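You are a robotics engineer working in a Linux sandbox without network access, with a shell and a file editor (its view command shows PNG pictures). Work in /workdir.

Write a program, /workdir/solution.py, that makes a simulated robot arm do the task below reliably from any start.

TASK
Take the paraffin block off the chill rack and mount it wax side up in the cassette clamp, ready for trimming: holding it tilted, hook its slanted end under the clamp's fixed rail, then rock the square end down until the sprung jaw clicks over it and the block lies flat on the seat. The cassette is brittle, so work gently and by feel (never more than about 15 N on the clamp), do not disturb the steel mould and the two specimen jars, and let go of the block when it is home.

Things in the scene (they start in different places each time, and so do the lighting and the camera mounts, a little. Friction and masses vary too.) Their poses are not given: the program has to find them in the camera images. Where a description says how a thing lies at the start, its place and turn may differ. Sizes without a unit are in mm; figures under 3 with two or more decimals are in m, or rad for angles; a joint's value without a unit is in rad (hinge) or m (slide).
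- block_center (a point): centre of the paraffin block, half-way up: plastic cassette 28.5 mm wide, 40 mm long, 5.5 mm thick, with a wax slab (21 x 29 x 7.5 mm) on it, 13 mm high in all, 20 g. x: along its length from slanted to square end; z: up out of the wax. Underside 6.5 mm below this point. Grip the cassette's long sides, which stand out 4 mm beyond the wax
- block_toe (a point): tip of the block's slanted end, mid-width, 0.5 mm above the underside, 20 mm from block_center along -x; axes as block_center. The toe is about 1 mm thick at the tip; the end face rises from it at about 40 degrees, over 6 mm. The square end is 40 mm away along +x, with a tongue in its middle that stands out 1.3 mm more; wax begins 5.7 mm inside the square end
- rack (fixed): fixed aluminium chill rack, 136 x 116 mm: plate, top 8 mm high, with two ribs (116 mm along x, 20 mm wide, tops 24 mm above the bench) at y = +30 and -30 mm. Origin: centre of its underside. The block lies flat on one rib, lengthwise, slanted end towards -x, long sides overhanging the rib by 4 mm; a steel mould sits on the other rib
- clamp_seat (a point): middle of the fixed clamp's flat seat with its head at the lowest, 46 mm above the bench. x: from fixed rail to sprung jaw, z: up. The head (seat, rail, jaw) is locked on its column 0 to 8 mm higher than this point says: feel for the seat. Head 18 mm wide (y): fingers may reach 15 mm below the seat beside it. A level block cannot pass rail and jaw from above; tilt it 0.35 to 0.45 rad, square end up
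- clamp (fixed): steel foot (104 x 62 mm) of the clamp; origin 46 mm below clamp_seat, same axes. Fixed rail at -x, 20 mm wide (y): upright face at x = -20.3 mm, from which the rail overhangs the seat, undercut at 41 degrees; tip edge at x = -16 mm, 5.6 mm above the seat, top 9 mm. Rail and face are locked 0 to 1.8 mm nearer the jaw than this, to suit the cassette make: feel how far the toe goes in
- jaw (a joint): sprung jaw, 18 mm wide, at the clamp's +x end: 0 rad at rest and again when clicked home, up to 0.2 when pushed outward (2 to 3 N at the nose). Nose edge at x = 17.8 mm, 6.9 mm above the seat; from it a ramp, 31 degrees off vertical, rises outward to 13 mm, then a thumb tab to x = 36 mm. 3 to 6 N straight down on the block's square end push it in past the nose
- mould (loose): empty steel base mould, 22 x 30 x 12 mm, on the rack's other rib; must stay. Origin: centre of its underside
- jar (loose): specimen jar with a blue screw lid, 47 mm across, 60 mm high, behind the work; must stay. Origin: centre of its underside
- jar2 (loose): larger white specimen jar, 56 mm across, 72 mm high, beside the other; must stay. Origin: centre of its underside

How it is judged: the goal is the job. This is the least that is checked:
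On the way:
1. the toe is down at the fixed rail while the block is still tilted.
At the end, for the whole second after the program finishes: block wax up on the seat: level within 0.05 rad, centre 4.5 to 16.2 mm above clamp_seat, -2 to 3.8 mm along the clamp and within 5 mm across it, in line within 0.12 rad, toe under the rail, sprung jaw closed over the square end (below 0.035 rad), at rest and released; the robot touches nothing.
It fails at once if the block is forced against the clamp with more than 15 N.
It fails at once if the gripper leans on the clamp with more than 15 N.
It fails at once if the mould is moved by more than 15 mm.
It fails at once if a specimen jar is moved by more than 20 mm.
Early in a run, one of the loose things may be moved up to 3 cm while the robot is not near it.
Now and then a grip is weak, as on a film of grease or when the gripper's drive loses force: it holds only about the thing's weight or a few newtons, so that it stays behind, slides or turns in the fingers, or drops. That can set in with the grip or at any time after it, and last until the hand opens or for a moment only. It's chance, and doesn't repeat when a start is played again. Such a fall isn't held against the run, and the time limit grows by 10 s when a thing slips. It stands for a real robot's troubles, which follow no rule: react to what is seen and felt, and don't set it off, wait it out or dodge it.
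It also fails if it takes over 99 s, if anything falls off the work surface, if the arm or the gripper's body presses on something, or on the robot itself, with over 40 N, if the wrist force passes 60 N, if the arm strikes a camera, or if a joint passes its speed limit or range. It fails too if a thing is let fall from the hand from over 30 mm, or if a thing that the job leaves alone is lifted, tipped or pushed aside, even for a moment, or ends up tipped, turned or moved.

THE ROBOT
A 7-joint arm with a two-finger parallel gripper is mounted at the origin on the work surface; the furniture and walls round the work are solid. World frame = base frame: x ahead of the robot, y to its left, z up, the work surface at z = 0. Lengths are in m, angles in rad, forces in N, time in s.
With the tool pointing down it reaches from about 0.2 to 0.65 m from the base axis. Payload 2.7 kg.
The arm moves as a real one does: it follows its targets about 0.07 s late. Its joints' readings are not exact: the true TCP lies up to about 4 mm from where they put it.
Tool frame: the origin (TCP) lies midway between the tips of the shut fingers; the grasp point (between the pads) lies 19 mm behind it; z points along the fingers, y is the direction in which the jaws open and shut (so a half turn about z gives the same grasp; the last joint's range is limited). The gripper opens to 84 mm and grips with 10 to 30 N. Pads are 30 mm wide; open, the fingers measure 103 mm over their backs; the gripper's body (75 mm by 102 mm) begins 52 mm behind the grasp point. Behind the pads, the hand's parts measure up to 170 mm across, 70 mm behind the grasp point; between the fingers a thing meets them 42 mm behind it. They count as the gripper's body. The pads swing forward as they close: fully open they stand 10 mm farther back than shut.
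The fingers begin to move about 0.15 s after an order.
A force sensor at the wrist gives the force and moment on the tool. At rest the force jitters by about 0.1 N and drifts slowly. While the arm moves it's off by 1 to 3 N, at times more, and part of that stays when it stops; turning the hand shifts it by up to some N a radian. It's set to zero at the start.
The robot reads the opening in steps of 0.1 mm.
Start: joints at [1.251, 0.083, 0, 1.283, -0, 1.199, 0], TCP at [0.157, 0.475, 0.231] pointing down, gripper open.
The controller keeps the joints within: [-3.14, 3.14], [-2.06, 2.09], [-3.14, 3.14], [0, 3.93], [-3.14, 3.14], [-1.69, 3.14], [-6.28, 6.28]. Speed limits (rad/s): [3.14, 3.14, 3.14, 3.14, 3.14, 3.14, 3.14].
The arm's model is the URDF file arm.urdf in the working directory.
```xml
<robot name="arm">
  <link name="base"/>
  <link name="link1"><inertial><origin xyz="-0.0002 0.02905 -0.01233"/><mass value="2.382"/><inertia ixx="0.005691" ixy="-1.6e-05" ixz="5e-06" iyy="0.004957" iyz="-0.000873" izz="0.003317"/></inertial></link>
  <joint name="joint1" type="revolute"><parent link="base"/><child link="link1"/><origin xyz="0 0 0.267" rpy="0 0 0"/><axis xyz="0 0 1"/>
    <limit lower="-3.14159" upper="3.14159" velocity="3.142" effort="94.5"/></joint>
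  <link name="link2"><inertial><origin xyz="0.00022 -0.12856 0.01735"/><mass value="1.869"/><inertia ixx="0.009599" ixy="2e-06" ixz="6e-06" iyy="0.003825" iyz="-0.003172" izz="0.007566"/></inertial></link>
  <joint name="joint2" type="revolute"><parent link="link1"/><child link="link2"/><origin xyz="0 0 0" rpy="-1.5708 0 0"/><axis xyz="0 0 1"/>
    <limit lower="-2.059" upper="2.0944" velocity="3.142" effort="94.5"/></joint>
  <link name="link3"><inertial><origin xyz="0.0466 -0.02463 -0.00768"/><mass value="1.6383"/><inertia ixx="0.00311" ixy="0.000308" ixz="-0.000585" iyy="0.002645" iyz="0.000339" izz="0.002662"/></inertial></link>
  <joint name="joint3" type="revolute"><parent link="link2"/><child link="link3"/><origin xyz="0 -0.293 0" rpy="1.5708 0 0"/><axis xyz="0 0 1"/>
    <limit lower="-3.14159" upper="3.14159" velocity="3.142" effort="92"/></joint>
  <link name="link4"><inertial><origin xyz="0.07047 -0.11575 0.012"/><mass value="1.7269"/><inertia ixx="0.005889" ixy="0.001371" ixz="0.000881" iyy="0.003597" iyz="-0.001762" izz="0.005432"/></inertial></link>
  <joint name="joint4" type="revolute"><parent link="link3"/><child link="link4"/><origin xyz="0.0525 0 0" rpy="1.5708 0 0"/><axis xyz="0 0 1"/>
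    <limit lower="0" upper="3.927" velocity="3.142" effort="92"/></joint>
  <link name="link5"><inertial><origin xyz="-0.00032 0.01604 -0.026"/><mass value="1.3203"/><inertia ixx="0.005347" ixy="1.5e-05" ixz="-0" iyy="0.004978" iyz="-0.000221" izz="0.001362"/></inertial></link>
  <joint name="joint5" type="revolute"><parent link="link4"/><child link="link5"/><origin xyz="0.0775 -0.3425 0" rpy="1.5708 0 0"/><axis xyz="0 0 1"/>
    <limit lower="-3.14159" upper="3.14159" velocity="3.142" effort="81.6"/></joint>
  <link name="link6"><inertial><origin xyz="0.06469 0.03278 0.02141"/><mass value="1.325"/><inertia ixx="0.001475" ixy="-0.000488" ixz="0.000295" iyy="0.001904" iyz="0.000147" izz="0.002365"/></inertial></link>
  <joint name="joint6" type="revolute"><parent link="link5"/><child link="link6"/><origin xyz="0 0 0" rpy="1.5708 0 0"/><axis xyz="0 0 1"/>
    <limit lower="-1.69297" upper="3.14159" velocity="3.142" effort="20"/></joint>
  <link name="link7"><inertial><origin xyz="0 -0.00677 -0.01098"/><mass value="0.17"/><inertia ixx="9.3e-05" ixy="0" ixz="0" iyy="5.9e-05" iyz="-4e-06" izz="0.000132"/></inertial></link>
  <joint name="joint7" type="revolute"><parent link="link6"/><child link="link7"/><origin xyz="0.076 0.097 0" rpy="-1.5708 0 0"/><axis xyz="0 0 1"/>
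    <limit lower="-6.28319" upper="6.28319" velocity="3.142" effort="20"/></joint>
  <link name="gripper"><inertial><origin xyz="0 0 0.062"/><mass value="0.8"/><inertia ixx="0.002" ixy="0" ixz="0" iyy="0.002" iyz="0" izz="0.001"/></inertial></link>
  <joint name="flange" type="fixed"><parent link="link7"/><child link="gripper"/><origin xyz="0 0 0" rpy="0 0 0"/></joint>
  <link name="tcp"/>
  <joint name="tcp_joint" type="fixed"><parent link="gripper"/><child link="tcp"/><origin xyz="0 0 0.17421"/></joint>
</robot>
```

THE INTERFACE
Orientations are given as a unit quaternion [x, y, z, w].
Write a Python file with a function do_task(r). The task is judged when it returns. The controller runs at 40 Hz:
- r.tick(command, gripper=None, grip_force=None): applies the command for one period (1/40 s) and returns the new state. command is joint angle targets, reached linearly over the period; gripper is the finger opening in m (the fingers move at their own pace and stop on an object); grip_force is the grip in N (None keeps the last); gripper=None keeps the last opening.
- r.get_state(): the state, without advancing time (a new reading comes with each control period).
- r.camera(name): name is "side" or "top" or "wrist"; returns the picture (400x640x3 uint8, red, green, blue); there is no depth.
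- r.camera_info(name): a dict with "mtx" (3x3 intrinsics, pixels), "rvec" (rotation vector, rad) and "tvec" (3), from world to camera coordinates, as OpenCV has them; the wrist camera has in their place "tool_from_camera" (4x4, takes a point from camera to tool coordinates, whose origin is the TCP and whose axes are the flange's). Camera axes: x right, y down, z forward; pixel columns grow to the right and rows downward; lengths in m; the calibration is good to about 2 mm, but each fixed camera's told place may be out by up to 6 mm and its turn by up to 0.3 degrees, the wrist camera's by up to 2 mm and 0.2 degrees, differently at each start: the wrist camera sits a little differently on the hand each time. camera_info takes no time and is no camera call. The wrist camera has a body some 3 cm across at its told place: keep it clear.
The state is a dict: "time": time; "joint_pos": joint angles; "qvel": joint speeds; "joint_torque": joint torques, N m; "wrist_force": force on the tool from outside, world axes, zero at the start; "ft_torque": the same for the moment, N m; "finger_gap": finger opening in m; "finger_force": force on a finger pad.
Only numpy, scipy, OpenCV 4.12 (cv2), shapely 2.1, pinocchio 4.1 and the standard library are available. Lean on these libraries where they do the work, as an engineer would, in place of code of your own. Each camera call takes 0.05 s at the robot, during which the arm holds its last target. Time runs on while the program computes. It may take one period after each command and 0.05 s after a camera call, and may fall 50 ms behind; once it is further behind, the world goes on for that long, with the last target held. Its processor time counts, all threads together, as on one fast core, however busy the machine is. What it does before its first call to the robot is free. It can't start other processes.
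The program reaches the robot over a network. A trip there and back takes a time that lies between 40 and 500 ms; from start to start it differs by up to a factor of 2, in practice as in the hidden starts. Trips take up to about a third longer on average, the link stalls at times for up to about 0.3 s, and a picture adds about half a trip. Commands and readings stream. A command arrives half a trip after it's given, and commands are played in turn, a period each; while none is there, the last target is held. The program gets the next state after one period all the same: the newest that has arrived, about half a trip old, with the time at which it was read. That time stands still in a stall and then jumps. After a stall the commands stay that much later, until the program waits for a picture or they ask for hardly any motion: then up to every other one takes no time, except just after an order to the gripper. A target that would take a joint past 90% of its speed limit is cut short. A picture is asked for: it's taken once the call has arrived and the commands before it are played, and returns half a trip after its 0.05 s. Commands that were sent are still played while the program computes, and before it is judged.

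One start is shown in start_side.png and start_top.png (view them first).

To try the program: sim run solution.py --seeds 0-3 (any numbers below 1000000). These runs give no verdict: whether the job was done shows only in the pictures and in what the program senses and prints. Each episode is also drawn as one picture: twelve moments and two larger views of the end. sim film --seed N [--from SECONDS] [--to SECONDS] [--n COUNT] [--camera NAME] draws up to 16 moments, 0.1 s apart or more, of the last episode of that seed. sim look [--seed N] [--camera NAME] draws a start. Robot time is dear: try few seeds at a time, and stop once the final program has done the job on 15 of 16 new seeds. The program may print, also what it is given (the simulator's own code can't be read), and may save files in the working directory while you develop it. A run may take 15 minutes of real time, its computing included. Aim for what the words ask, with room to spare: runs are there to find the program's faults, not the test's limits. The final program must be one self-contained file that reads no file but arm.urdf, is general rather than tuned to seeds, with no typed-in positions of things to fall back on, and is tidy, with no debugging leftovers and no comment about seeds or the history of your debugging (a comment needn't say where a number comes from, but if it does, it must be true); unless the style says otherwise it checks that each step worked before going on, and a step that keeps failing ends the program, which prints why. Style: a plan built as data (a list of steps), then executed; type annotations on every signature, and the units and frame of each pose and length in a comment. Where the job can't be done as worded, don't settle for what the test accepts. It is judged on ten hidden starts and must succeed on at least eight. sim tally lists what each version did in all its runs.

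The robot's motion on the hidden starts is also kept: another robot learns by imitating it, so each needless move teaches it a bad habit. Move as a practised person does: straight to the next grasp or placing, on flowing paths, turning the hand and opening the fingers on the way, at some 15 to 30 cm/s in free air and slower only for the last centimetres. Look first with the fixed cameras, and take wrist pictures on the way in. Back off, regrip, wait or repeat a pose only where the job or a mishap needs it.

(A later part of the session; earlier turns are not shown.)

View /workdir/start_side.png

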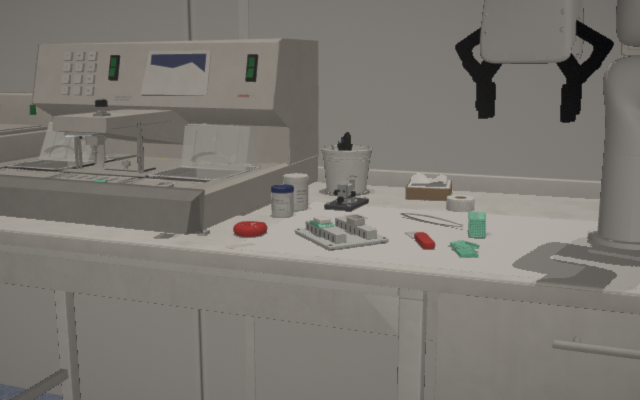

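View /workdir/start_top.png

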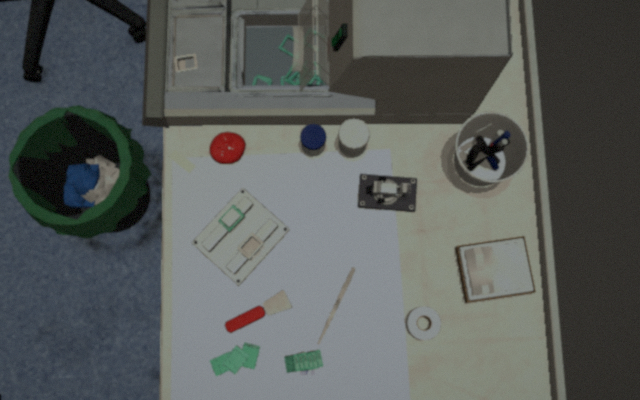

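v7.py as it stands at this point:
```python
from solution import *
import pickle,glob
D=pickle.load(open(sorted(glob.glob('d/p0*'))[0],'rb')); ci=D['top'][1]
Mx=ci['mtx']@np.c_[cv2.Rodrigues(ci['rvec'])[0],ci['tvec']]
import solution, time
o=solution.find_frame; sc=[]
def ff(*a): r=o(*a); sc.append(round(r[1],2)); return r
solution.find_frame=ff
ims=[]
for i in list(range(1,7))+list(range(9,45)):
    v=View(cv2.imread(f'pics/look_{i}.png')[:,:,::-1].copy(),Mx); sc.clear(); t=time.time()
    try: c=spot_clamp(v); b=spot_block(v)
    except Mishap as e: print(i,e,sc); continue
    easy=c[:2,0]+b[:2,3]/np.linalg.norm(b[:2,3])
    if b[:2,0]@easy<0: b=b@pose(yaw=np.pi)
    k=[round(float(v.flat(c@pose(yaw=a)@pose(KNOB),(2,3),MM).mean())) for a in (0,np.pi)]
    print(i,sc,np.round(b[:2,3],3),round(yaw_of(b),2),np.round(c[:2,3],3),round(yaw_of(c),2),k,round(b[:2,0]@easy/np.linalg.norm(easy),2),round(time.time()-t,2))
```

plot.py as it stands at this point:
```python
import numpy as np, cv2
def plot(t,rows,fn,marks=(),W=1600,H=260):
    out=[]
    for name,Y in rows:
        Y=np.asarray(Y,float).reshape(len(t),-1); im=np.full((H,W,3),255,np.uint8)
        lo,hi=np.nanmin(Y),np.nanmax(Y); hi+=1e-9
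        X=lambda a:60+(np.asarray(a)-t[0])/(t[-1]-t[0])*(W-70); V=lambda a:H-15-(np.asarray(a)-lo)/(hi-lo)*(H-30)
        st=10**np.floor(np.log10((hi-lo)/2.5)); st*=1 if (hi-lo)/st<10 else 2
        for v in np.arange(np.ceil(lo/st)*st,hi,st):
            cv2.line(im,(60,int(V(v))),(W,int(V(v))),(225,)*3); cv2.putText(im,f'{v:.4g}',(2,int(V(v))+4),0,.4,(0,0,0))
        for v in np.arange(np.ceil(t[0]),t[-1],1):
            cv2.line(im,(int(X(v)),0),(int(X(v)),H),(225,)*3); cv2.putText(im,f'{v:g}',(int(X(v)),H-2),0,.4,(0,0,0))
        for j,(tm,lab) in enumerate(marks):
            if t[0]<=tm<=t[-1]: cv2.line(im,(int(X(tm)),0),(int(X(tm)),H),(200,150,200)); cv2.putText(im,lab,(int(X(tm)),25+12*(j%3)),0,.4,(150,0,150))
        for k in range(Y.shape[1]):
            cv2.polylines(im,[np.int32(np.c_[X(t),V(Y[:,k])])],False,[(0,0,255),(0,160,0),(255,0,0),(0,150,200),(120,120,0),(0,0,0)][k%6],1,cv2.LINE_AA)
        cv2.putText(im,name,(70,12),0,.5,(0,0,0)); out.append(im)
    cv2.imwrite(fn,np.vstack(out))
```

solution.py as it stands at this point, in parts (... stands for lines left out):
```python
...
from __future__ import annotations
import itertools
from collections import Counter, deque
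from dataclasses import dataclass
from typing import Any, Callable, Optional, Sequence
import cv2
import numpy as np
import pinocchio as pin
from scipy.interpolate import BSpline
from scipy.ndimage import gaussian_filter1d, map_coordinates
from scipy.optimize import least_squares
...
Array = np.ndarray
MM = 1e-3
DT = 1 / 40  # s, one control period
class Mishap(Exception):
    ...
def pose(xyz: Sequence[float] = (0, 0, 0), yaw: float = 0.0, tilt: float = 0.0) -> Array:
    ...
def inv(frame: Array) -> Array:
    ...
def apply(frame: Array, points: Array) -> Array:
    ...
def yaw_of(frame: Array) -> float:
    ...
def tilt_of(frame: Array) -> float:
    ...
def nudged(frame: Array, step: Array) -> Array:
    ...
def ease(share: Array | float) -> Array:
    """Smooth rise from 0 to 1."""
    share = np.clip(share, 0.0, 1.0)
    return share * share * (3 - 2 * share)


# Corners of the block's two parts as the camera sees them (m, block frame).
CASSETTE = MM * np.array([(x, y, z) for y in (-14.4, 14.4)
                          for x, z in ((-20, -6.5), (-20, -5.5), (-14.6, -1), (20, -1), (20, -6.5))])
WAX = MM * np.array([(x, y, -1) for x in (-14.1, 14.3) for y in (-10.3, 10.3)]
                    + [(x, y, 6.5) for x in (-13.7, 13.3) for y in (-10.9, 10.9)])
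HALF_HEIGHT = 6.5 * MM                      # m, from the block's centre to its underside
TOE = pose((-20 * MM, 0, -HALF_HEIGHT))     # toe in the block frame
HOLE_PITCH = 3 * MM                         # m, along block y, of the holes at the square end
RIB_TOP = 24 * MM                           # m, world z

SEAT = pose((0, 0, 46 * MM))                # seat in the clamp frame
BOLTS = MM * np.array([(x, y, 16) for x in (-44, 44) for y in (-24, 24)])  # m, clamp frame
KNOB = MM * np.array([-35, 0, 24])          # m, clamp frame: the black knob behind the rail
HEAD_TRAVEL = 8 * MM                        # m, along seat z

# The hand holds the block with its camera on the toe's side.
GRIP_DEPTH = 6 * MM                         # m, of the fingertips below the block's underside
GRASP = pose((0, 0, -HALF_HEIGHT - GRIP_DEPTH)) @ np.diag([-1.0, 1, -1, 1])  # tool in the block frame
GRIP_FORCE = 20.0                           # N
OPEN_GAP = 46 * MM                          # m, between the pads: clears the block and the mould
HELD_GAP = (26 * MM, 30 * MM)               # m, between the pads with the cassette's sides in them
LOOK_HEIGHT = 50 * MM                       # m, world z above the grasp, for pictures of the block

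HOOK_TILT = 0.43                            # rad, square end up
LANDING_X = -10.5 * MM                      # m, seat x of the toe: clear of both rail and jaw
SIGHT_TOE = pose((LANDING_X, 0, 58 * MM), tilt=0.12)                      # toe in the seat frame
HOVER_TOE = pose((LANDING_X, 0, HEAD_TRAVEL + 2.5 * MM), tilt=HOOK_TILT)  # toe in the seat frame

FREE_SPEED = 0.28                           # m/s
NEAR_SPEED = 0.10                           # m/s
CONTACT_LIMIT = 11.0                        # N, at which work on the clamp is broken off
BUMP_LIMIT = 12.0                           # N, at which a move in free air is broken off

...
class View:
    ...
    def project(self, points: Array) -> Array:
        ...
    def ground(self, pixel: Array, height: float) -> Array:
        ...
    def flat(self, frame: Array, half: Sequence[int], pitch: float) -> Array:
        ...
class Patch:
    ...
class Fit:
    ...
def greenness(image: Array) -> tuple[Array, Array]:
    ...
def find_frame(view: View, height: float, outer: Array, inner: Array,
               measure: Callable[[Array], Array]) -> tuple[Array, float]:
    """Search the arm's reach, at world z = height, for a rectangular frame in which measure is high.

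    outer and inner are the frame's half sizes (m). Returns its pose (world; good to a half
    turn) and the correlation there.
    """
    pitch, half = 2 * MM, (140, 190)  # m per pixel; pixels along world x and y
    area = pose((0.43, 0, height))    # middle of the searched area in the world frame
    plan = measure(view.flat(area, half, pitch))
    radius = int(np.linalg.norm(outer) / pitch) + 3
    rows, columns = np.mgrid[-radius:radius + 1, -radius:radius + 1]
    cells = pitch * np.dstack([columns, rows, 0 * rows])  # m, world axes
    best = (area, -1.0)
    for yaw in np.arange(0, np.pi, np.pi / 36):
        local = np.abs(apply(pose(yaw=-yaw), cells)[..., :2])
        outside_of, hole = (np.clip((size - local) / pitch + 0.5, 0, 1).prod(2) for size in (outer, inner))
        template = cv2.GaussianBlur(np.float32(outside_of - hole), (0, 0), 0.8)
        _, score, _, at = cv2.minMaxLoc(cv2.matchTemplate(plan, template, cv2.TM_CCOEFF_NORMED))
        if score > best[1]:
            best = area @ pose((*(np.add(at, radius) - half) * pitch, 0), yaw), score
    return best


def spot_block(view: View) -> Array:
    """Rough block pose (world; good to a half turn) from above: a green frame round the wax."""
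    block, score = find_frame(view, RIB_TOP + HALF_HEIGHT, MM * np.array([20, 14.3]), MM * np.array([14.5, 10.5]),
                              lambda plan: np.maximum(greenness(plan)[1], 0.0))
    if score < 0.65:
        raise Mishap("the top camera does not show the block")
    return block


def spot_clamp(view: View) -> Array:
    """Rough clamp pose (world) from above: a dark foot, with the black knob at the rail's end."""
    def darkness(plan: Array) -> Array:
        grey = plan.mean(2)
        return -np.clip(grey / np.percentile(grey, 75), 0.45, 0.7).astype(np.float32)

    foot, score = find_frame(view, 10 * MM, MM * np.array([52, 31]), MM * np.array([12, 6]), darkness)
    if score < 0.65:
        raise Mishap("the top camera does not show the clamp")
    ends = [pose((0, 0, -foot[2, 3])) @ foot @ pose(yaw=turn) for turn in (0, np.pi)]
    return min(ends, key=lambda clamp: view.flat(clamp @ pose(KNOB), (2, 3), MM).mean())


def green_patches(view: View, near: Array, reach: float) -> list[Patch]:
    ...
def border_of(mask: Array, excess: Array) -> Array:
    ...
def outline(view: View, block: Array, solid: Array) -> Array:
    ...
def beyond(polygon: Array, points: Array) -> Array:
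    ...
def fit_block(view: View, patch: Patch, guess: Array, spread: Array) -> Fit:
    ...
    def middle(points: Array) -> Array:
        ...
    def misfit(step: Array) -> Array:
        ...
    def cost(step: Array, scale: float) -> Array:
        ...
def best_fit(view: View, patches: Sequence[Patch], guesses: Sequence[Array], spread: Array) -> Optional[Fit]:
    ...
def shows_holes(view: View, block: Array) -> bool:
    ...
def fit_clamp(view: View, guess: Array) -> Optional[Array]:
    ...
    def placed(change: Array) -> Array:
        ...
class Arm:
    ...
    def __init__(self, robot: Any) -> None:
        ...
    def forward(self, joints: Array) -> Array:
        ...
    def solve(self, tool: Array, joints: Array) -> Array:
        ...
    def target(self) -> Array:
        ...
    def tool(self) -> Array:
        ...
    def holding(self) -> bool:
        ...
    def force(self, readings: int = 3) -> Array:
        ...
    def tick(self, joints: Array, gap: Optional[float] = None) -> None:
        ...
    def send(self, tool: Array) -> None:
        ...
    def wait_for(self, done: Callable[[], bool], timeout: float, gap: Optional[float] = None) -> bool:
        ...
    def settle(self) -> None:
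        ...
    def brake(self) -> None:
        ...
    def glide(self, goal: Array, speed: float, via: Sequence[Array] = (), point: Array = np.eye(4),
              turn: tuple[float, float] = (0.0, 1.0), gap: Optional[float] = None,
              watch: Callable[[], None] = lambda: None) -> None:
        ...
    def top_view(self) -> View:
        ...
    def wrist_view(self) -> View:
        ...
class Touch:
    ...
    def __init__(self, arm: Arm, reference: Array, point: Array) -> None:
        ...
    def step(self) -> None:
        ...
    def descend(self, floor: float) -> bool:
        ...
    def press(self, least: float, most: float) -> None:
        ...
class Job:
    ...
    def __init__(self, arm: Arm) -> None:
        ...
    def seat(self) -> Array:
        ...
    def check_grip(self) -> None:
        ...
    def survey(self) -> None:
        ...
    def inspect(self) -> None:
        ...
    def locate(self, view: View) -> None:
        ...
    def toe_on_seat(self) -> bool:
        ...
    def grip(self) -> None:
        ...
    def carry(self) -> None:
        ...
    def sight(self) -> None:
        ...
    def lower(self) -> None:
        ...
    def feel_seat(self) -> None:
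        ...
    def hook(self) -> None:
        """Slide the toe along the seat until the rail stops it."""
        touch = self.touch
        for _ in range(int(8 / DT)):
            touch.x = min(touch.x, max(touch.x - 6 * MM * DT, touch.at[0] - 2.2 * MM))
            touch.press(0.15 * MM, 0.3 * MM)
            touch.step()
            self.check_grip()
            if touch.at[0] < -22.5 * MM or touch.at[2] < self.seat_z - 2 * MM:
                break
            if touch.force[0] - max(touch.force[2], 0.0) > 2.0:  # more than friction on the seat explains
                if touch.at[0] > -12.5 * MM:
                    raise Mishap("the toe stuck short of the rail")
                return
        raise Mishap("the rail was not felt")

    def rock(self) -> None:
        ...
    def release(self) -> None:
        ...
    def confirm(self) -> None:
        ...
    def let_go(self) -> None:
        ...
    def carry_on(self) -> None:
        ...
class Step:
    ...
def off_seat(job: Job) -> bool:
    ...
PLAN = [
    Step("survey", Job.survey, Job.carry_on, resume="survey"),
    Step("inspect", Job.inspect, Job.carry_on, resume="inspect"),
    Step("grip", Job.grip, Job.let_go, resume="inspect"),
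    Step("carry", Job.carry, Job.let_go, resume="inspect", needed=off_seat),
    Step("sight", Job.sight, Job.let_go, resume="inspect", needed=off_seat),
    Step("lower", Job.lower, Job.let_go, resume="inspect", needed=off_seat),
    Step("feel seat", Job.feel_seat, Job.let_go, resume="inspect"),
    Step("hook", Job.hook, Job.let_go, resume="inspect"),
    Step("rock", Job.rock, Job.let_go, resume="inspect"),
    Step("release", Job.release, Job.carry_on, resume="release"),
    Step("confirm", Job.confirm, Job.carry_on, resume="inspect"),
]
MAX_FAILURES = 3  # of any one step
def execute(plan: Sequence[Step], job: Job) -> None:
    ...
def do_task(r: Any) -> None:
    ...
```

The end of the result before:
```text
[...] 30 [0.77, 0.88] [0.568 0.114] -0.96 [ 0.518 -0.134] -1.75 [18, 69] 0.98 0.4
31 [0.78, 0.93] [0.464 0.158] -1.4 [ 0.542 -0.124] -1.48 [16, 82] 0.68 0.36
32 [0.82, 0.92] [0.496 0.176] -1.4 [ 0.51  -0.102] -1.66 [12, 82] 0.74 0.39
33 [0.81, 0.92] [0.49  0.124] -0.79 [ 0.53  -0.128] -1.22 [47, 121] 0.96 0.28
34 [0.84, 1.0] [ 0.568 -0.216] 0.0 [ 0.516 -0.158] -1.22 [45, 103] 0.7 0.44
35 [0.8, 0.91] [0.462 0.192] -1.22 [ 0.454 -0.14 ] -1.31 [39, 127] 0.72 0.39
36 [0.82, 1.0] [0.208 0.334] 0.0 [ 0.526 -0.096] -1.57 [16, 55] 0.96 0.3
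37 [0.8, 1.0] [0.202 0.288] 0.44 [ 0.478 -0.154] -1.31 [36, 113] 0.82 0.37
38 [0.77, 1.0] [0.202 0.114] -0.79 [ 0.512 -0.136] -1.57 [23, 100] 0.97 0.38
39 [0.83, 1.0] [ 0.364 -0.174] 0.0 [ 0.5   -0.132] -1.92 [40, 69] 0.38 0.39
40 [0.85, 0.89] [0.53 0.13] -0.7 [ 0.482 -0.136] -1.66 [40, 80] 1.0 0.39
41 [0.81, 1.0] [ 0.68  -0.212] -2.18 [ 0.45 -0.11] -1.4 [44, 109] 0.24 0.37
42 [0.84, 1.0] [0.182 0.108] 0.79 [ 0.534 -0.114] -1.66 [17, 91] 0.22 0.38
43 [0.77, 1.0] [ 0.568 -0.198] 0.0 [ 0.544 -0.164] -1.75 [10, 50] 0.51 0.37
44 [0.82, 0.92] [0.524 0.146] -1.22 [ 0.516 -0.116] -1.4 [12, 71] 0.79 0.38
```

```bash
cd /workdir; python3 - <<'E'
s=open('solution.py').read()
s=s.replace('''    cells = pitch * np.dstack([columns, rows, 0 * rows])  # m, world axes
''','''    cells = pitch * np.dstack([columns, rows, 0 * rows])  # m, world axes
    variance = cv2.blur(plan * plan, rows.shape) - cv2.blur(plan, rows.shape) ** 2
    contrast = np.sqrt(variance[radius:-radius, radius:-radius] + 0.01 ** 2)  # plain areas must not match
''')
s=s.replace('''        _, score, _, at = cv2.minMaxLoc(cv2.matchTemplate(plan, template, cv2.TM_CCOEFF_NORMED))
''','''        covariance = cv2.matchTemplate(plan, template - template.mean(), cv2.TM_CCORR) / template.size
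        _, score, _, at = cv2.minMaxLoc(covariance / (contrast * template.std()))
''')
s=s.replace("outside_of, hole = (","whole, hole = (").replace("np.float32(outside_of - hole)","np.float32(whole - hole)")
open('solution.py','w').write(s)
E
python3 v7.py
```

```text
1 [0.86, 0.88] [0.442 0.128] -1.57 [ 0.514 -0.114] -1.4 [18, 82] 0.53 0.27
2 [0.87, 0.84] [0.548 0.16 ] -0.52 [ 0.554 -0.108] -1.66 [14, 69] 0.99 0.29
3 [0.85, 0.86] [0.49  0.174] -1.4 [ 0.528 -0.11 ] -1.92 [19, 50] 0.82 0.22
4 [0.91, 0.84] [0.542 0.192] -1.4 [ 0.57 -0.13] -1.22 [25, 78] 0.58 0.26
5 [0.81, 0.91] [0.456 0.212] -0.35 [ 0.498 -0.092] -1.48 [19, 100] 0.98 0.19
6 [0.78, 0.88] [0.492 0.124] -1.31 [ 0.514 -0.152] -1.92 [18, 57] 0.89 0.21
9 [0.85, 0.91] [0.522 0.09 ] -0.44 [ 0.482 -0.082] -1.83 [41, 84] 0.92 0.27
10 [0.82, 0.88] [0.486 0.088] -1.75 [ 0.508 -0.11 ] -1.92 [22, 41] 0.64 0.32
11 [0.79, 0.89] [0.546 0.204] -0.52 [ 0.546 -0.106] -1.48 [18, 95] 1.0 0.3
12 [0.83, 0.85] [0.542 0.15 ] -0.7 [ 0.556 -0.07 ] -1.4 [43, 92] 0.99 0.29
13 [0.87, 0.86] [0.432 0.204] -1.05 [ 0.444 -0.136] -1.66 [16, 90] 0.91 0.3
14 [0.74, 0.87] [0.504 0.166] -0.52 [ 0.526 -0.126] -1.83 [51, 100] 0.97 0.29
15 [0.81, 0.87] [0.494 0.204] -1.05 [ 0.574 -0.116] -1.31 [21, 103] 0.83 0.3
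16 [0.84, 0.83] [0.592 0.096] -1.13 [ 0.526 -0.136] -1.48 [35, 90] 0.89 0.31
17 [0.88, 0.87] [0.536 0.142] -1.05 [ 0.446 -0.118] -1.22 [15, 96] 0.84 0.28
18 [0.83, 0.82] [0.486 0.146] -1.48 [ 0.5   -0.082] -1.57 [28, 85] 0.66 0.31
19 [0.74, 0.83] [0.428 0.192] -1.05 [ 0.546 -0.118] -1.31 [26, 91] 0.82 0.31
20 [0.86, 0.83] [0.488 0.228] -0.87 [ 0.46 -0.12] -1.83 [30, 77] 0.98 0.31
21 [0.77, 0.88] [0.506 0.158] -0.96 [ 0.52 -0.05] -1.31 [23, 109] 0.9 0.31
22 [0.84, 0.88] [0.534 0.082] -1.31 [ 0.566 -0.124] -1.57 [11, 43] 0.83 0.33
23 [0.73, 0.88] [0.498 0.144] -0.87 [ 0.51  -0.086] -1.92 [50, 83] 1.0 0.31
24 [0.85, 0.88] [0.562 0.174] -0.61 [ 0.586 -0.096] -1.57 [43, 74] 1.0 0.3
25 [0.81, 0.88] [0.494 0.106] -0.87 [ 0.578 -0.124] -1.75 [36, 61] 0.99 0.21
26 [0.79, 0.88] [0.518 0.102] -1.13 [ 0.574 -0.08 ] -1.48 [8, 71] 0.88 0.24
27 [0.81, 0.83] [0.542 0.142] -1.48 [ 0.54  -0.116] -1.13 [16, 126] 0.5 0.29
28 [0.83, 0.79] [0.466 0.192] -1.22 [ 0.408 -0.15 ] -1.66 [13, 100] 0.83 0.28
29 [0.76, 0.82] [0.564 0.152] -1.05 [ 0.514 -0.134] -1.66 [17, 81] 0.94 0.23
30 [0.77, 0.84] [0.568 0.114] -0.96 [ 0.518 -0.134] -1.75 [18, 69] 0.98 0.23
31 [0.78, 0.89] [0.464 0.158] -1.4 [ 0.542 -0.124] -1.48 [16, 82] 0.68 0.3
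32 [0.82, 0.88] [0.496 0.176] -1.4 [ 0.51  -0.102] -1.66 [12, 82] 0.74 0.22
33 [0.8, 0.86] [0.49  0.124] -0.79 [ 0.53  -0.128] -1.22 [47, 121] 0.96 0.24
34 [0.83, 0.86] [0.532 0.068] -0.52 [ 0.516 -0.158] -1.22 [45, 103] 1.0 0.22
35 [0.79, 0.86] [0.462 0.192] -1.22 [ 0.454 -0.14 ] -1.31 [39, 127] 0.72 0.25
36 [0.82, 0.88] [0.448 0.138] -0.96 [ 0.526 -0.096] -1.57 [16, 55] 0.95 0.26
37 [0.8, 0.86] [0.476 0.194] -1.31 [ 0.478 -0.154] -1.31 [36, 113] 0.66 0.26
38 [0.77, 0.87] [0.536 0.146] -1.4 [ 0.512 -0.136] -1.57 [23, 100] 0.74 0.25
39 [0.83, 0.87] [0.446 0.142] -1.31 [ 0.5   -0.132] -1.92 [40, 69] 0.88 0.26
40 [0.85, 0.85] [0.53 0.13] -0.7 [ 0.482 -0.136] -1.66 [40, 80] 1.0 0.26
41 [0.8, 0.88] [0.5   0.094] -0.96 [ 0.45 -0.11] -1.4 [44, 109] 0.94 0.23
42 [0.84, 0.84] [0.564 0.182] -1.48 [ 0.534 -0.114] -1.66 [17, 91] 0.69 0.24
43 [0.76, 0.83] [0.494 0.122] -0.52 [ 0.544 -0.164] -1.75 [10, 50] 0.97 0.28
44 [0.82, 0.88] [0.524 0.146] -1.22 [ 0.516 -0.116] -1.4 [12, 71] 0.79 0.26
```

```bash
cd /workdir; sed -i 's/if score < 0.65:/if score < 0.55:/' solution.py; cat > run.sh <<'E'
#!/bin/bash
# usage: run.sh seeds [faultfile]
cat solution.py $2 harness.txt > dev.py; sim run dev.py --seeds $1 | sed 's/(forces smoothed over 0.04 s; joint_speed as a share of its limit)//'
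E
chmod +x run.sh; ./run.sh 0-3; cat > tr.py <<'E'
from solution import *
from plot import plot
import pickle,glob,sys
f=sorted(glob.glob('d/r_*'))[int(sys.argv[1])] if not sys.argv[1].startswith('/') else sys.argv[1]
D=pickle.load(open(f,'rb')); M=pin.buildModelFromUrdf('arm.urdf'); Dd=M.createData(); F=M.getFrameId('tcp')
def fk(q): pin.framesForwardKinematics(M,Dd,np.asarray(q)); return Dd.oMf[F].homogeneous.copy()
mk=D['marks']; a0=sys.argv[2] if len(sys.argv)>2 else 'feel seat'
i0=[i for i,s in mk if s==a0][0]; i1=len(D['log']) if len(sys.argv)>3 or a0!='feel seat' else [i for i,s in mk if s=='release'][0]+20
L=D['log'][i0:i1]; t=np.arange(len(L))/40; S=D['seat']; R=S[:3,:3]
toe=lambda q:inv(S)@fk(q)@D['held']@TOE
a=np.array([toe(q) for q,s in L]); b=np.array([toe(s['joint_pos']) for q,s in L])
f0=np.mean([s['wrist_force'] for q,s in L[8:14]],0)
P=np.array([fk(s['joint_pos'])[:3,3] for q,s in L]); Pc=np.array([fk(q)[:3,3] for q,s in L])
plot(t,[('F',[R.T@(s['wrist_force']-f0) for q,s in L]),('x',1e3*np.c_[a[:,0,3],b[:,0,3]]),('z',1e3*np.c_[a[:,2,3],b[:,2,3]]),('tilt',np.c_[a[:,2,0],b[:,2,0]]),('speed',np.linalg.norm(np.gradient(Pc,axis=0),axis=1)*40),('ff/gap',[(s['finger_force'],1e3*s['finger_gap']) for q,s in L])],'m.png',[((i-i0)/40,s) for i,s in mk],H=200)
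ims=[]
for v in D['views'][1:]:
    im=cv2.resize(v['image'][40:300,190:450,::-1],None,fx=1.7,fy=1.7,interpolation=cv2.INTER_CUBIC); cv2.putText(im,v['step'],(5,20),0,.7,(0,0,255),2); ims.append(im)
while len(ims)%4: ims.append(ims[0]*0)
cv2.imwrite('m0.png',np.vstack([np.hstack(ims[i:i+4]) for i in range(0,len(ims),4)]))
E
python3 tr.py -1
```

View /workdir/m.png

```text
seed 0: ran (16.78 s, 0.17 s of it while the program computed)
  peaks : {'wrist_N': 6.68, 'joint_speed': 0.29}
  printed:
    0.0 survey  | 2.8 inspect [441.49 125.52  31.02] yaw -1.56 tilt 0.00 on_seat False
    4.2 grip  | 5.8 carry  | 6.1 sight clamp [ 512.91 -114.15   -0.05] -1.39 held [ 0.63  0.3  -0.12] -0.000
    7.5 lower  | 10.0 feel seat [-10.47   0.02   4.64] | 11.1 hook [-14.57  -0.     4.77] | 13.5 rock [-16.37  -0.13   3.93]
    14.8 release  | 15.2 confirm [ 2.26 -0.79  0.94] tilt -0.026 yaw -0.010
    The block is mounted.
    /workdir/d/r_1799221865.994.pkl
seed 1: ran (16.77 s, 0.15 s of it while the program computed)
  peaks : {'wrist_N': 5.27, 'joint_speed': 0.54}
  printed:
    0.0 survey  | 2.9 inspect [523.51 134.12  30.4 ] yaw -0.52 tilt 0.00 on_seat False
    4.3 grip  | 6.2 carry  | 6.7 sight clamp [ 521.78 -132.92    0.04] -1.64 held [ 1.06 -1.65 -0.32] 0.000
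    8.1 lower  | 9.9 feel seat [-10.48   0.02   6.65] | 11.0 hook [-14.37   0.05   6.74] | 13.5 rock [-16.51  -0.02   5.65]
    14.8 release  | 15.2 confirm [ 2.9  -0.53 -1.08] tilt 0.003 yaw -0.004
    The block is mounted.
    /workdir/d/r_1799221868.530.pkl
seed 2: ran (17.28 s, 0.18 s of it while the program computed)
  peaks : {'wrist_N': 5.62, 'joint_speed': 0.3}
  printed:
    0.0 survey  | 3.0 inspect [474.78 164.58  31.39] yaw -1.44 tilt -0.00 on_seat False
    4.5 grip  | 6.2 carry  | 6.8 sight clamp [ 504.83 -123.92   -0.68] -1.93 held [ 0.56 -0.12  0.1 ] -0.000
    8.2 lower  | 9.3 feel seat [-10.49   0.04   9.94] | 11.2 hook [-16.43   0.15   9.99] | 13.6 rock [-18.02   0.15   9.27]
    15.1 release  | 15.7 confirm [ 2.   -0.18 -0.51] tilt -0.011 yaw -0.011
    The block is mounted.
    /workdir/d/r_1799221871.203.pkl
seed 3: ran (18.11 s, 0.14 s of it while the program computed)
  peaks : {'wrist_N': 8.3, 'joint_speed': 0.31}
  printed:
    0.0 survey  | 3.0 inspect [526.8  187.51  30.98] yaw -1.38 tilt 0.00 on_seat False
    4.4 grip  | 6.3 carry  | 6.8 sight clamp [ 550.49 -138.43   -0.03] -1.24 held [ 1.1  -0.27  0.1 ] -0.000
    8.2 lower  | 10.8 feel seat [-10.47   0.01   5.01] | 12.0 hook [-14.47  -0.01   5.14] | 14.5 rock [-16.61  -0.07   4.8 ]
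    16.0 release  | 16.6 confirm [ 2.65 -0.64 -0.42] tilt -0.034 yaw -0.005
    The block is mounted.
    /workdir/d/r_1799221871.771.pkl
seed 0 drawn, picture: /workdir/pics/film_9_0.png
seed 1 drawn, picture: /workdir/pics/film_9_1.png
seed 2 drawn, picture: /workdir/pics/film_9_2.png
seed 3 drawn, picture: /workdir/pics/film_9_3.png
4 run
```

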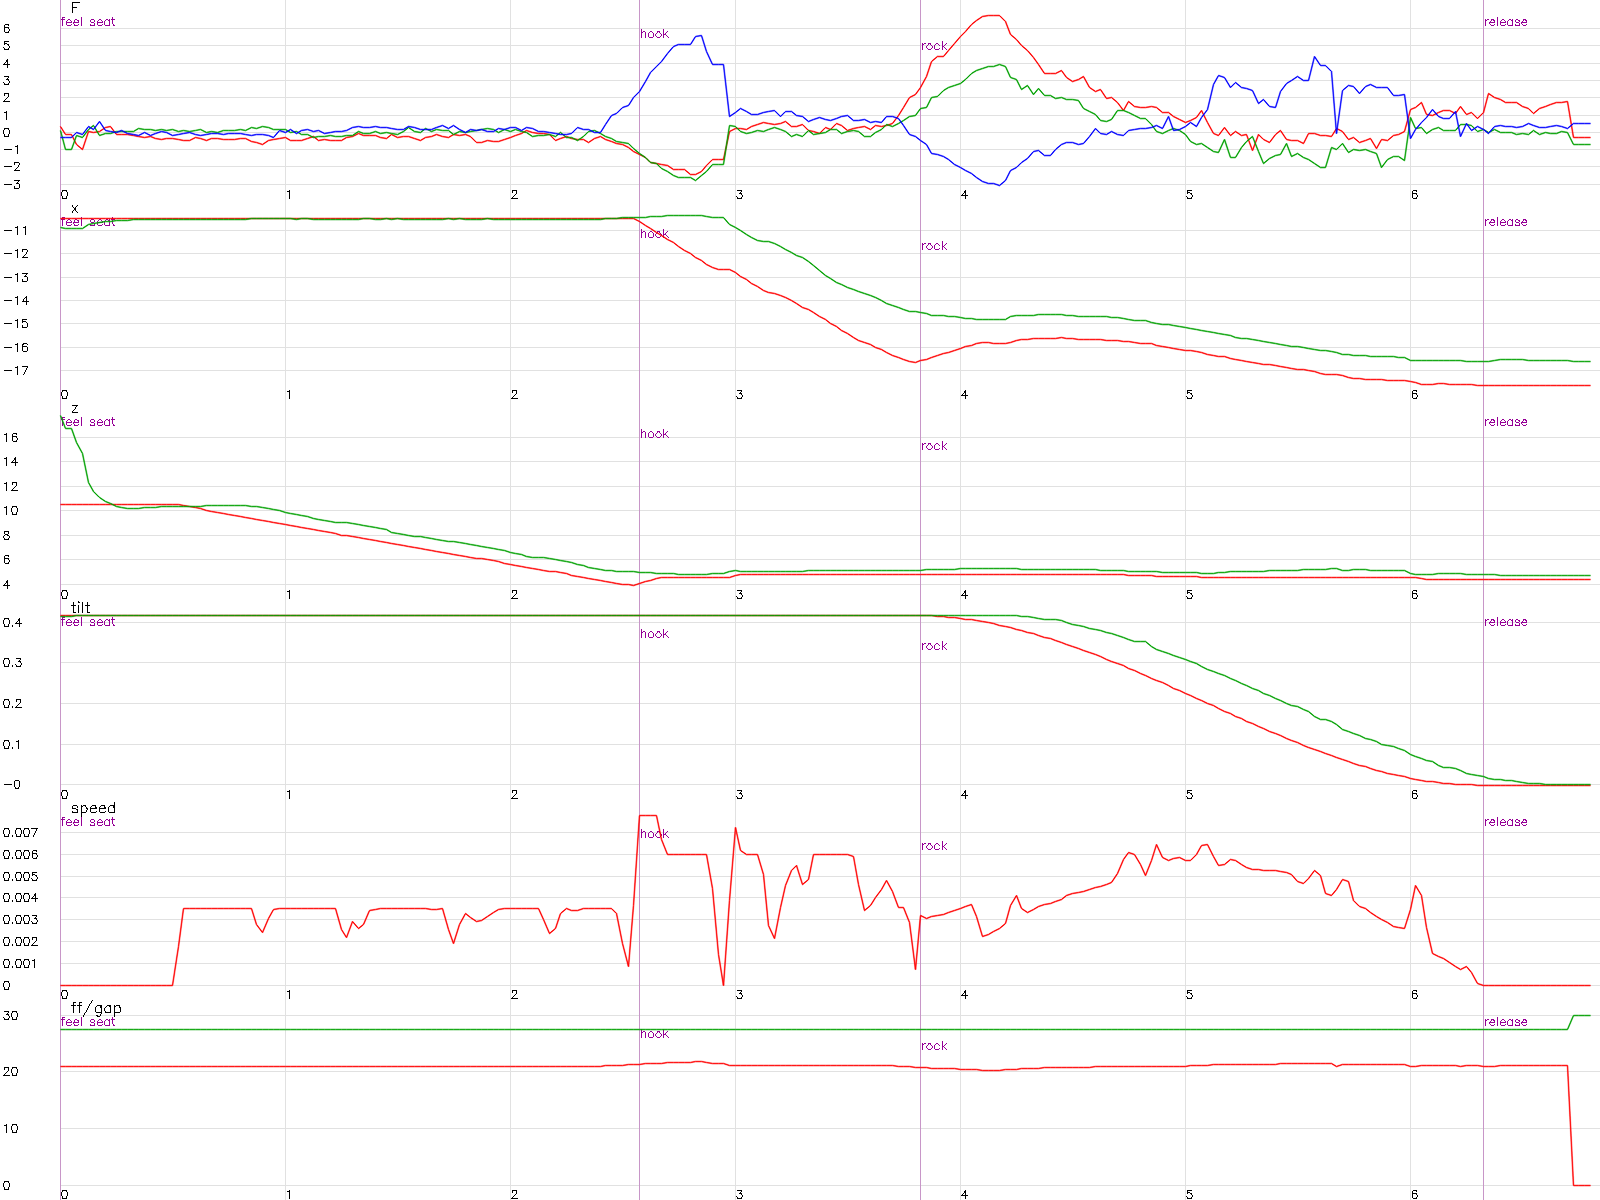

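```bash
cd /workdir; cat > v8.py <<'E'
from solution import *
import pickle,glob
np.set_printoptions(precision=2,suppress=True,linewidth=150)
def mk(w): return View(w[1],w[2]['mtx']@inv(w[3]@w[2]['tool_from_camera'])[:3])
G=[]
for f in sorted(glob.glob('d/p[12]*')):
    D=pickle.load(open(f,'rb')); b=D['b']; W={w[0]:w for w in D['w']}; g=pose((b[1],b[2],.0305),b[3]); vs=[]
    for k in ('b110','b60','b70','pre'):
        if k in W:
            v=mk(W[k]); p=green_patches(v,g[:3,3],.05)[0]; B=fit_block(v,p,g,np.array([.01,.01,.01,1e-4,1e-4,.2])).block; vs.append((v,p)); print(k,B[:3,3]*1e3)
    G.append((B,vs))
    # bench height by plane sweep between two views of the clamp's surroundings
def model(m):
    c=MM*np.array([(x,y,z) for y in (-14.25-m[0],14.25+m[0]) for x,z in ((-20,-6.5),(-20,-5.5),(-14.6,-1),(20+m[1],-1),(20+m[1],-6.5))])
    w=MM*np.array([(x,y,-1) for x in (-14.7+m[2],14.3) for y in (-10.5-m[3],10.5+m[3])]+[(x,y,6.5) for x in (-13.7,13.3) for y in (-10.5-m[4],10.5+m[4])])
    return c,w
def res(x):
    c,w=model(x[:5]); o=[]
    for i,(B,vs) in enumerate(G):
        d=x[5+4*i:9+4*i]; b=B@pose(d[:3]*MM,d[3]*.01)
        for v,p in vs: o.append(np.maximum(beyond(outline(v,b,c),p.border),-beyond(outline(v,b,w),p.border)))
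    return np.concatenate(o)
s=least_squares(res,np.zeros(5+4*len(G)),loss='cauchy',f_scale=.5); print(s.x[:5],s.x[5:].reshape(-1,4),np.median(abs(s.fun)))
out=[]
for f in sorted(glob.glob('d/p1*')):
    D=pickle.load(open(f,'rb')); c=D['c']; C=fit_clamp(mk(D['w'][3]),pose((c[1],c[2],0),c[3]))
    for w in (D['w'][4],D['w'][5]):
        v=mk(w); S=3; im=cv2.resize(v.image[20:260,170:470,::-1],None,fx=S,fy=S,interpolation=cv2.INTER_CUBIC); im=cv2.convertScaleAbs(im,alpha=1.5)
        for z,col in ((0,(0,0,255)),(12,(0,255,0))):
            P=v.project(apply(C,MM*np.array([(-52,-31,z),(-52,31,z),(52,31,z),(52,-31,z)])))
            cv2.polylines(im,[np.int32((P-(170,20)+.5)*S)],True,col,1)
        out.append(im)
cv2.imwrite('m.png',np.vstack([np.hstack(out[:2]),np.hstack(out[2:])]))
E
python3 v8.py
```

View /workdir/m.png

```text
b110 [441.46 125.18  31.5 ]
b60 [441.59 124.68  30.62]
b110 [522.99 133.28  31.01]
b60 [523.74 133.1   30.06]
b70 [481.83 194.05  26.97]
pre [481.86 194.11  27.63]
[-0.04 -0.33  0.53 -0.38  0.32] [[-0.87 -0.12  1.62  0.17]
 [-1.21 -0.13  1.97  0.15]
 [-1.   -0.18  1.27 -0.03]] 0.16838095153440236
```

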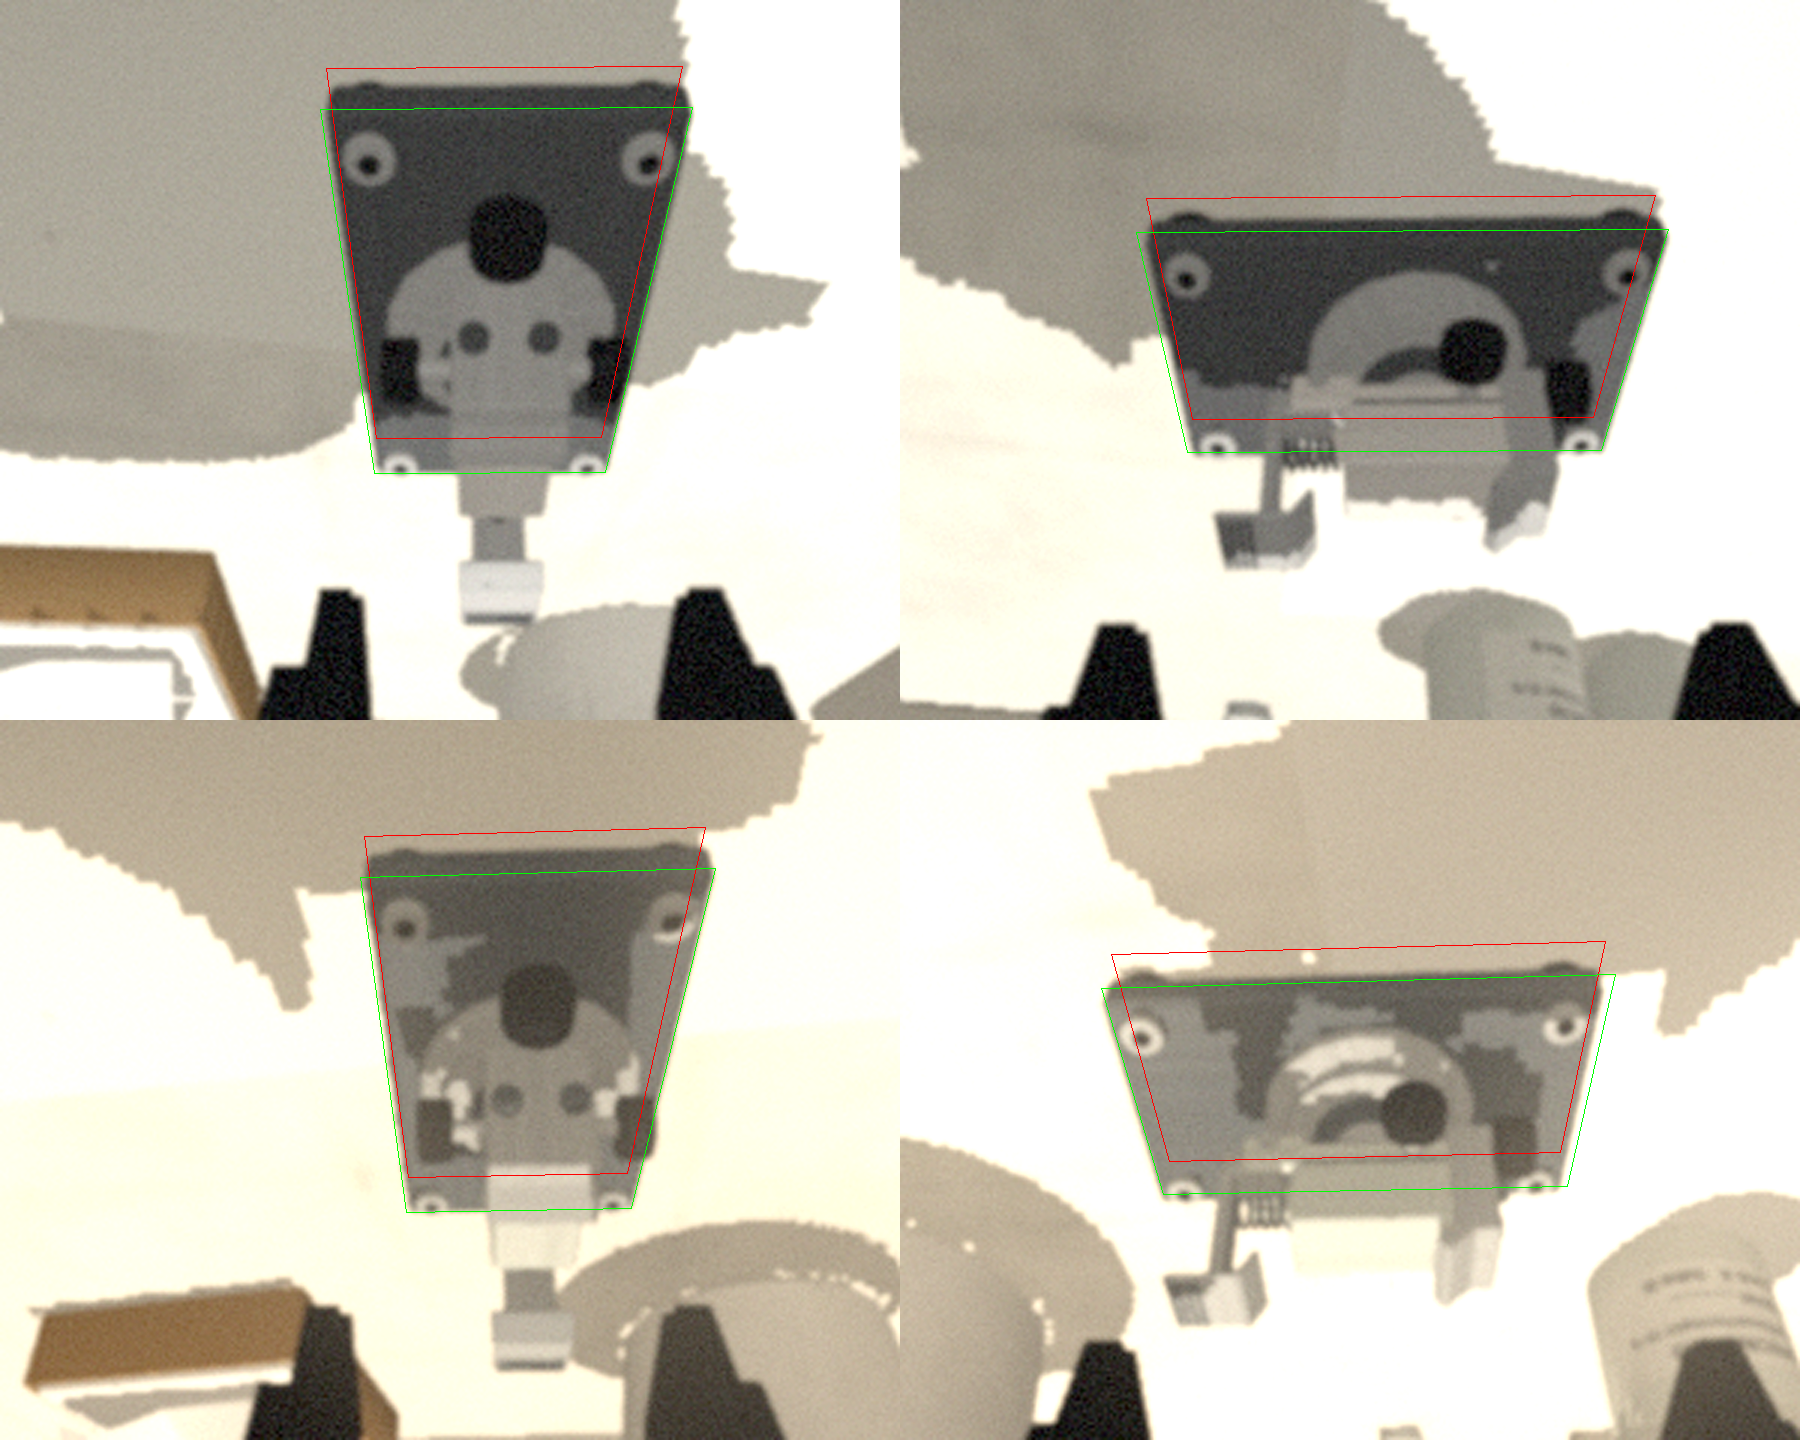

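```bash
cd /workdir; python3 - <<'E'
s=open('solution.py').read()
s=s.replace("(-14.4, 14.4)","(-14.2, 14.2)").replace("(20, -1), (20, -6.5)","(19.7, -1), (19.7, -6.5)").replace("(-14.1, 14.3) for y in (-10.3, 10.3)","(-14.2, 14.3) for y in (-10.1, 10.1)").replace("(-10.9, 10.9)","(-10.8, 10.8)")
s=s.replace("(x, y, 16) for x","(x, y, 13) for x").replace("[-35, 0, 24]","[-35, 0, 22]").replace("HEAD_TRAVEL + 2.5 * MM","HEAD_TRAVEL + 2.5 * MM")
s=s.replace("touch.x - 6 * MM * DT, touch.at[0] - 2.2 * MM","touch.x - 5 * MM * DT, touch.at[0] - 1.7 * MM").replace("LANDING_X = -10.5","LANDING_X = -11.0")
open('solution.py','w').write(s)
E
./run.sh 5-12 | grep -v drawn
```

```text
seed 5: ran (30.15 s, 0.34 s of it while the program computed)
  peaks : {'wrist_N': 4.98, 'joint_speed': 0.44}
  printed:
    0.0 survey  | 3.1 inspect [489.23 113.46  30.01] yaw -1.39 tilt -0.00 on_seat False
    4.5 grip  | 5.3 s, carry: the block slipped out of the fingers
    8.0 inspect [488.45 112.5   29.96] yaw -1.40 tilt -0.01 on_seat False
    9.6 grip  | 11.3 carry  | 11.8 sight clamp [ 504.47 -170.19    0.79] -1.94 held [-0.63 -0.01  0.73] -0.034
    13.2 lower  | 15.0 feel seat [-10.98  -0.     6.65] | 17.5 hook [-17.19   0.13   6.7 ] | 20.0 rock [-19.35   0.55   7.06]
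    21.2 release  | 21.7 s, confirm: the block is out of line: 0.2 mm, 3.13 rad
    28.3 s, inspect: the place is out of the arm's reach
    28.4 s, inspect: the place is out of the arm's reach
    28.6 s, inspect: the place is out of the arm's reach
    Stopped: 'inspect' keeps failing: the place is out of the arm's reach
    /workdir/d/r_1799222020.777.pkl
seed 6: ran (21.17 s, 0.3 s of it while the program computed)
  peaks : {'wrist_N': 5.13, 'joint_speed': 0.43}
  printed:
    0.0 survey  | 3.3 inspect [443.82 130.01  32.11] yaw -1.04 tilt 0.00 on_seat False
    4.8 grip  | 6.4 carry  | 7.0 sight clamp [ 545.81 -126.19    3.58] -1.71 held [-0.27  0.15  0.95] -0.000
    8.4 lower  | 11.9 feel seat [-10.98   0.02   3.39] | 14.8 hook [-17.98   0.07   3.47] | 17.3 rock [-19.11   0.25   3.56]
    18.8 release  | 19.5 confirm [ 0.79 -0.39  0.39] tilt -0.017 yaw -0.008
    The block is mounted.
    /workdir/d/r_1799221993.934.pkl
seed 7: ran (18.32 s, 0.23 s of it while the program computed)
  peaks : {'wrist_N': 5.5, 'joint_speed': 0.32}
  printed:
    0.0 survey  | 3.0 inspect [474.8  150.09  31.65] yaw -1.43 tilt -0.00 on_seat False
    4.5 grip  | 6.2 carry  | 6.7 sight clamp [ 553.04 -148.46    2.79] -1.47 held [ 0.3  -1.05  0.39] -0.000
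    8.1 lower  | 10.2 feel seat [-10.97   0.03   6.19] | 12.3 hook [-16.2   0.    6.3] | 14.8 rock [-17.85   0.05   6.2 ]
    16.1 release  | 16.7 confirm [ 1.98 -0.32 -0.23] tilt -0.055 yaw -0.007
    The block is mounted.
    /workdir/d/r_1799221988.850.pkl
seed 8: ran (73.58 s, 2.74 s of it while the program computed)
  peaks : {'wrist_N': 5.91, 'joint_speed': 0.49}
  printed:
    0.0 survey  | 3.1 inspect [466.65 118.11  31.96] yaw -0.83 tilt -0.00 on_seat False
    4.5 grip  | 6.1 carry  | 6.5 sight clamp [ 534.94 -122.47    2.6 ] -1.68 held [ 0.17 -1.14  0.11] -0.000
    7.9 lower  | 11.7 feel seat [-10.98   0.05   0.9 ] | 13.8 hook [-17.29   0.05   1.02] | 16.4 rock [-18.74   0.11   0.72]
    17.6 release  | 18.2 s, confirm: the block is out of line: -0.1 mm, 3.13 rad
    36.3 s, inspect: the pictures of the block do not agree
    54.1 s, inspect: the pictures of the block do not agree
    72.0 s, inspect: the pictures of the block do not agree
    Stopped: 'inspect' keeps failing: the pictures of the block do not agree
    /workdir/d/r_1799222100.767.pkl
seed 9: ran (17.66 s, 0.28 s of it while the program computed)
  peaks : {'wrist_N': 5.82, 'joint_speed': 0.5}
  printed:
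    0.0 survey  | 2.9 inspect [510.23 164.11  31.87] yaw -0.74 tilt 0.00 on_seat False
    4.3 grip  | 5.9 carry  | 6.3 sight clamp [545.38 -84.1    2.54] -1.46 held [ 1.58  0.49 -0.93] 0.000
    7.7 lower  | 10.3 feel seat [-10.98   0.02   3.93] | 11.7 hook [-15.1    0.04   4.02] | 14.2 rock [-17.09  -0.01   3.5 ]
    15.6 release  | 16.0 confirm [ 1.43 -0.69  1.06] tilt -0.020 yaw -0.006
    The block is mounted.
    /workdir/d/r_1799222028.957.pkl
seed 10: ran (18.37 s, 0.18 s of it while the program computed)
  peaks : {'wrist_N': 6.41, 'joint_speed': 0.52}
  printed:
    0.0 survey  | 3.2 inspect [510.18  53.97  31.1 ] yaw -0.49 tilt -0.00 on_seat False
    4.6 grip  | 6.7 carry  | 7.3 sight clamp [ 462.65 -120.9     1.43] -1.86 held [ 0.44 -1.71  0.06] 0.000
    8.7 lower  | 10.6 feel seat [-10.98   0.02   6.37] | 12.5 hook [-16.87   0.12   6.43] | 15.0 rock [-18.66   0.17   5.85]
    16.3 release  | 16.8 confirm [ 1.94 -0.3  -1.19] tilt -0.001 yaw -0.005
    The block is mounted.
    /workdir/d/r_1799222036.544.pkl
seed 11: ran (27.7 s, 0.27 s of it while the program computed)
  peaks : {'wrist_N': 5.64, 'joint_speed': 0.44}
  printed:
    0.0 survey  | 3.1 inspect [495.24  76.29  31.74] yaw -1.70 tilt -0.00 on_seat False
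    4.8 grip  | 6.2 carry  | 6.8 sight clamp [ 523.36 -120.7     2.45] -1.87 held [ 0.11 -0.01  0.4 ] -0.000
    8.2 lower  | 10.9 feel seat [-10.98   0.01   4.63] | 14.5 hook [-17.67   0.16   4.67] | 17.0 rock [-19.11   0.17   4.17]
    18.5 release  | 19.1 s, confirm: the block is out of line: -0.4 mm, 3.14 rad
    25.8 s, inspect: the place is out of the arm's reach
    26.0 s, inspect: the place is out of the arm's reach
    26.1 s, inspect: the place is out of the arm's reach
    Stopped: 'inspect' keeps failing: the place is out of the arm's reach
    /workdir/d/r_1799222086.036.pkl
seed 12: ran (32.77 s, 0.71 s of it while the program computed)
  peaks : {'wrist_N': 7.48, 'joint_speed': 0.54}
  printed:
    0.0 survey  | 3.0 inspect [532.84 185.76  31.87] yaw -0.49 tilt -0.00 on_seat False
    4.4 grip  | 6.1 carry  | 6.6 sight clamp [ 540.61 -130.2     3.09] -1.48 held [ 0.07 -0.59  0.95] 0.000
    7.9 lower  | 11.3 feel seat [-10.96   0.05   1.42] | 13.0 hook [-16.17  -0.01   1.56] | 15.5 rock [-17.55   0.14   1.73]
    16.8 release  | 17.2 s, confirm: the block is out of line: -0.4 mm, 3.13 rad
    26.0 inspect [ 540.74 -132.17   58.77] yaw -1.50 tilt -0.00 on_seat True
    27.7 grip  | 28.1 feel seat [-18.01   0.04   3.26] | 28.7 hook [-18.45   0.07   3.26] | 29.4 rock [-18.34   0.03   3.25]
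    30.8 release  | 31.2 confirm [ 1.8  -1.18 -0.95] tilt -0.020 yaw -0.014
    The block is mounted.
    /workdir/d/r_1799222109.714.pkl
8 run
```

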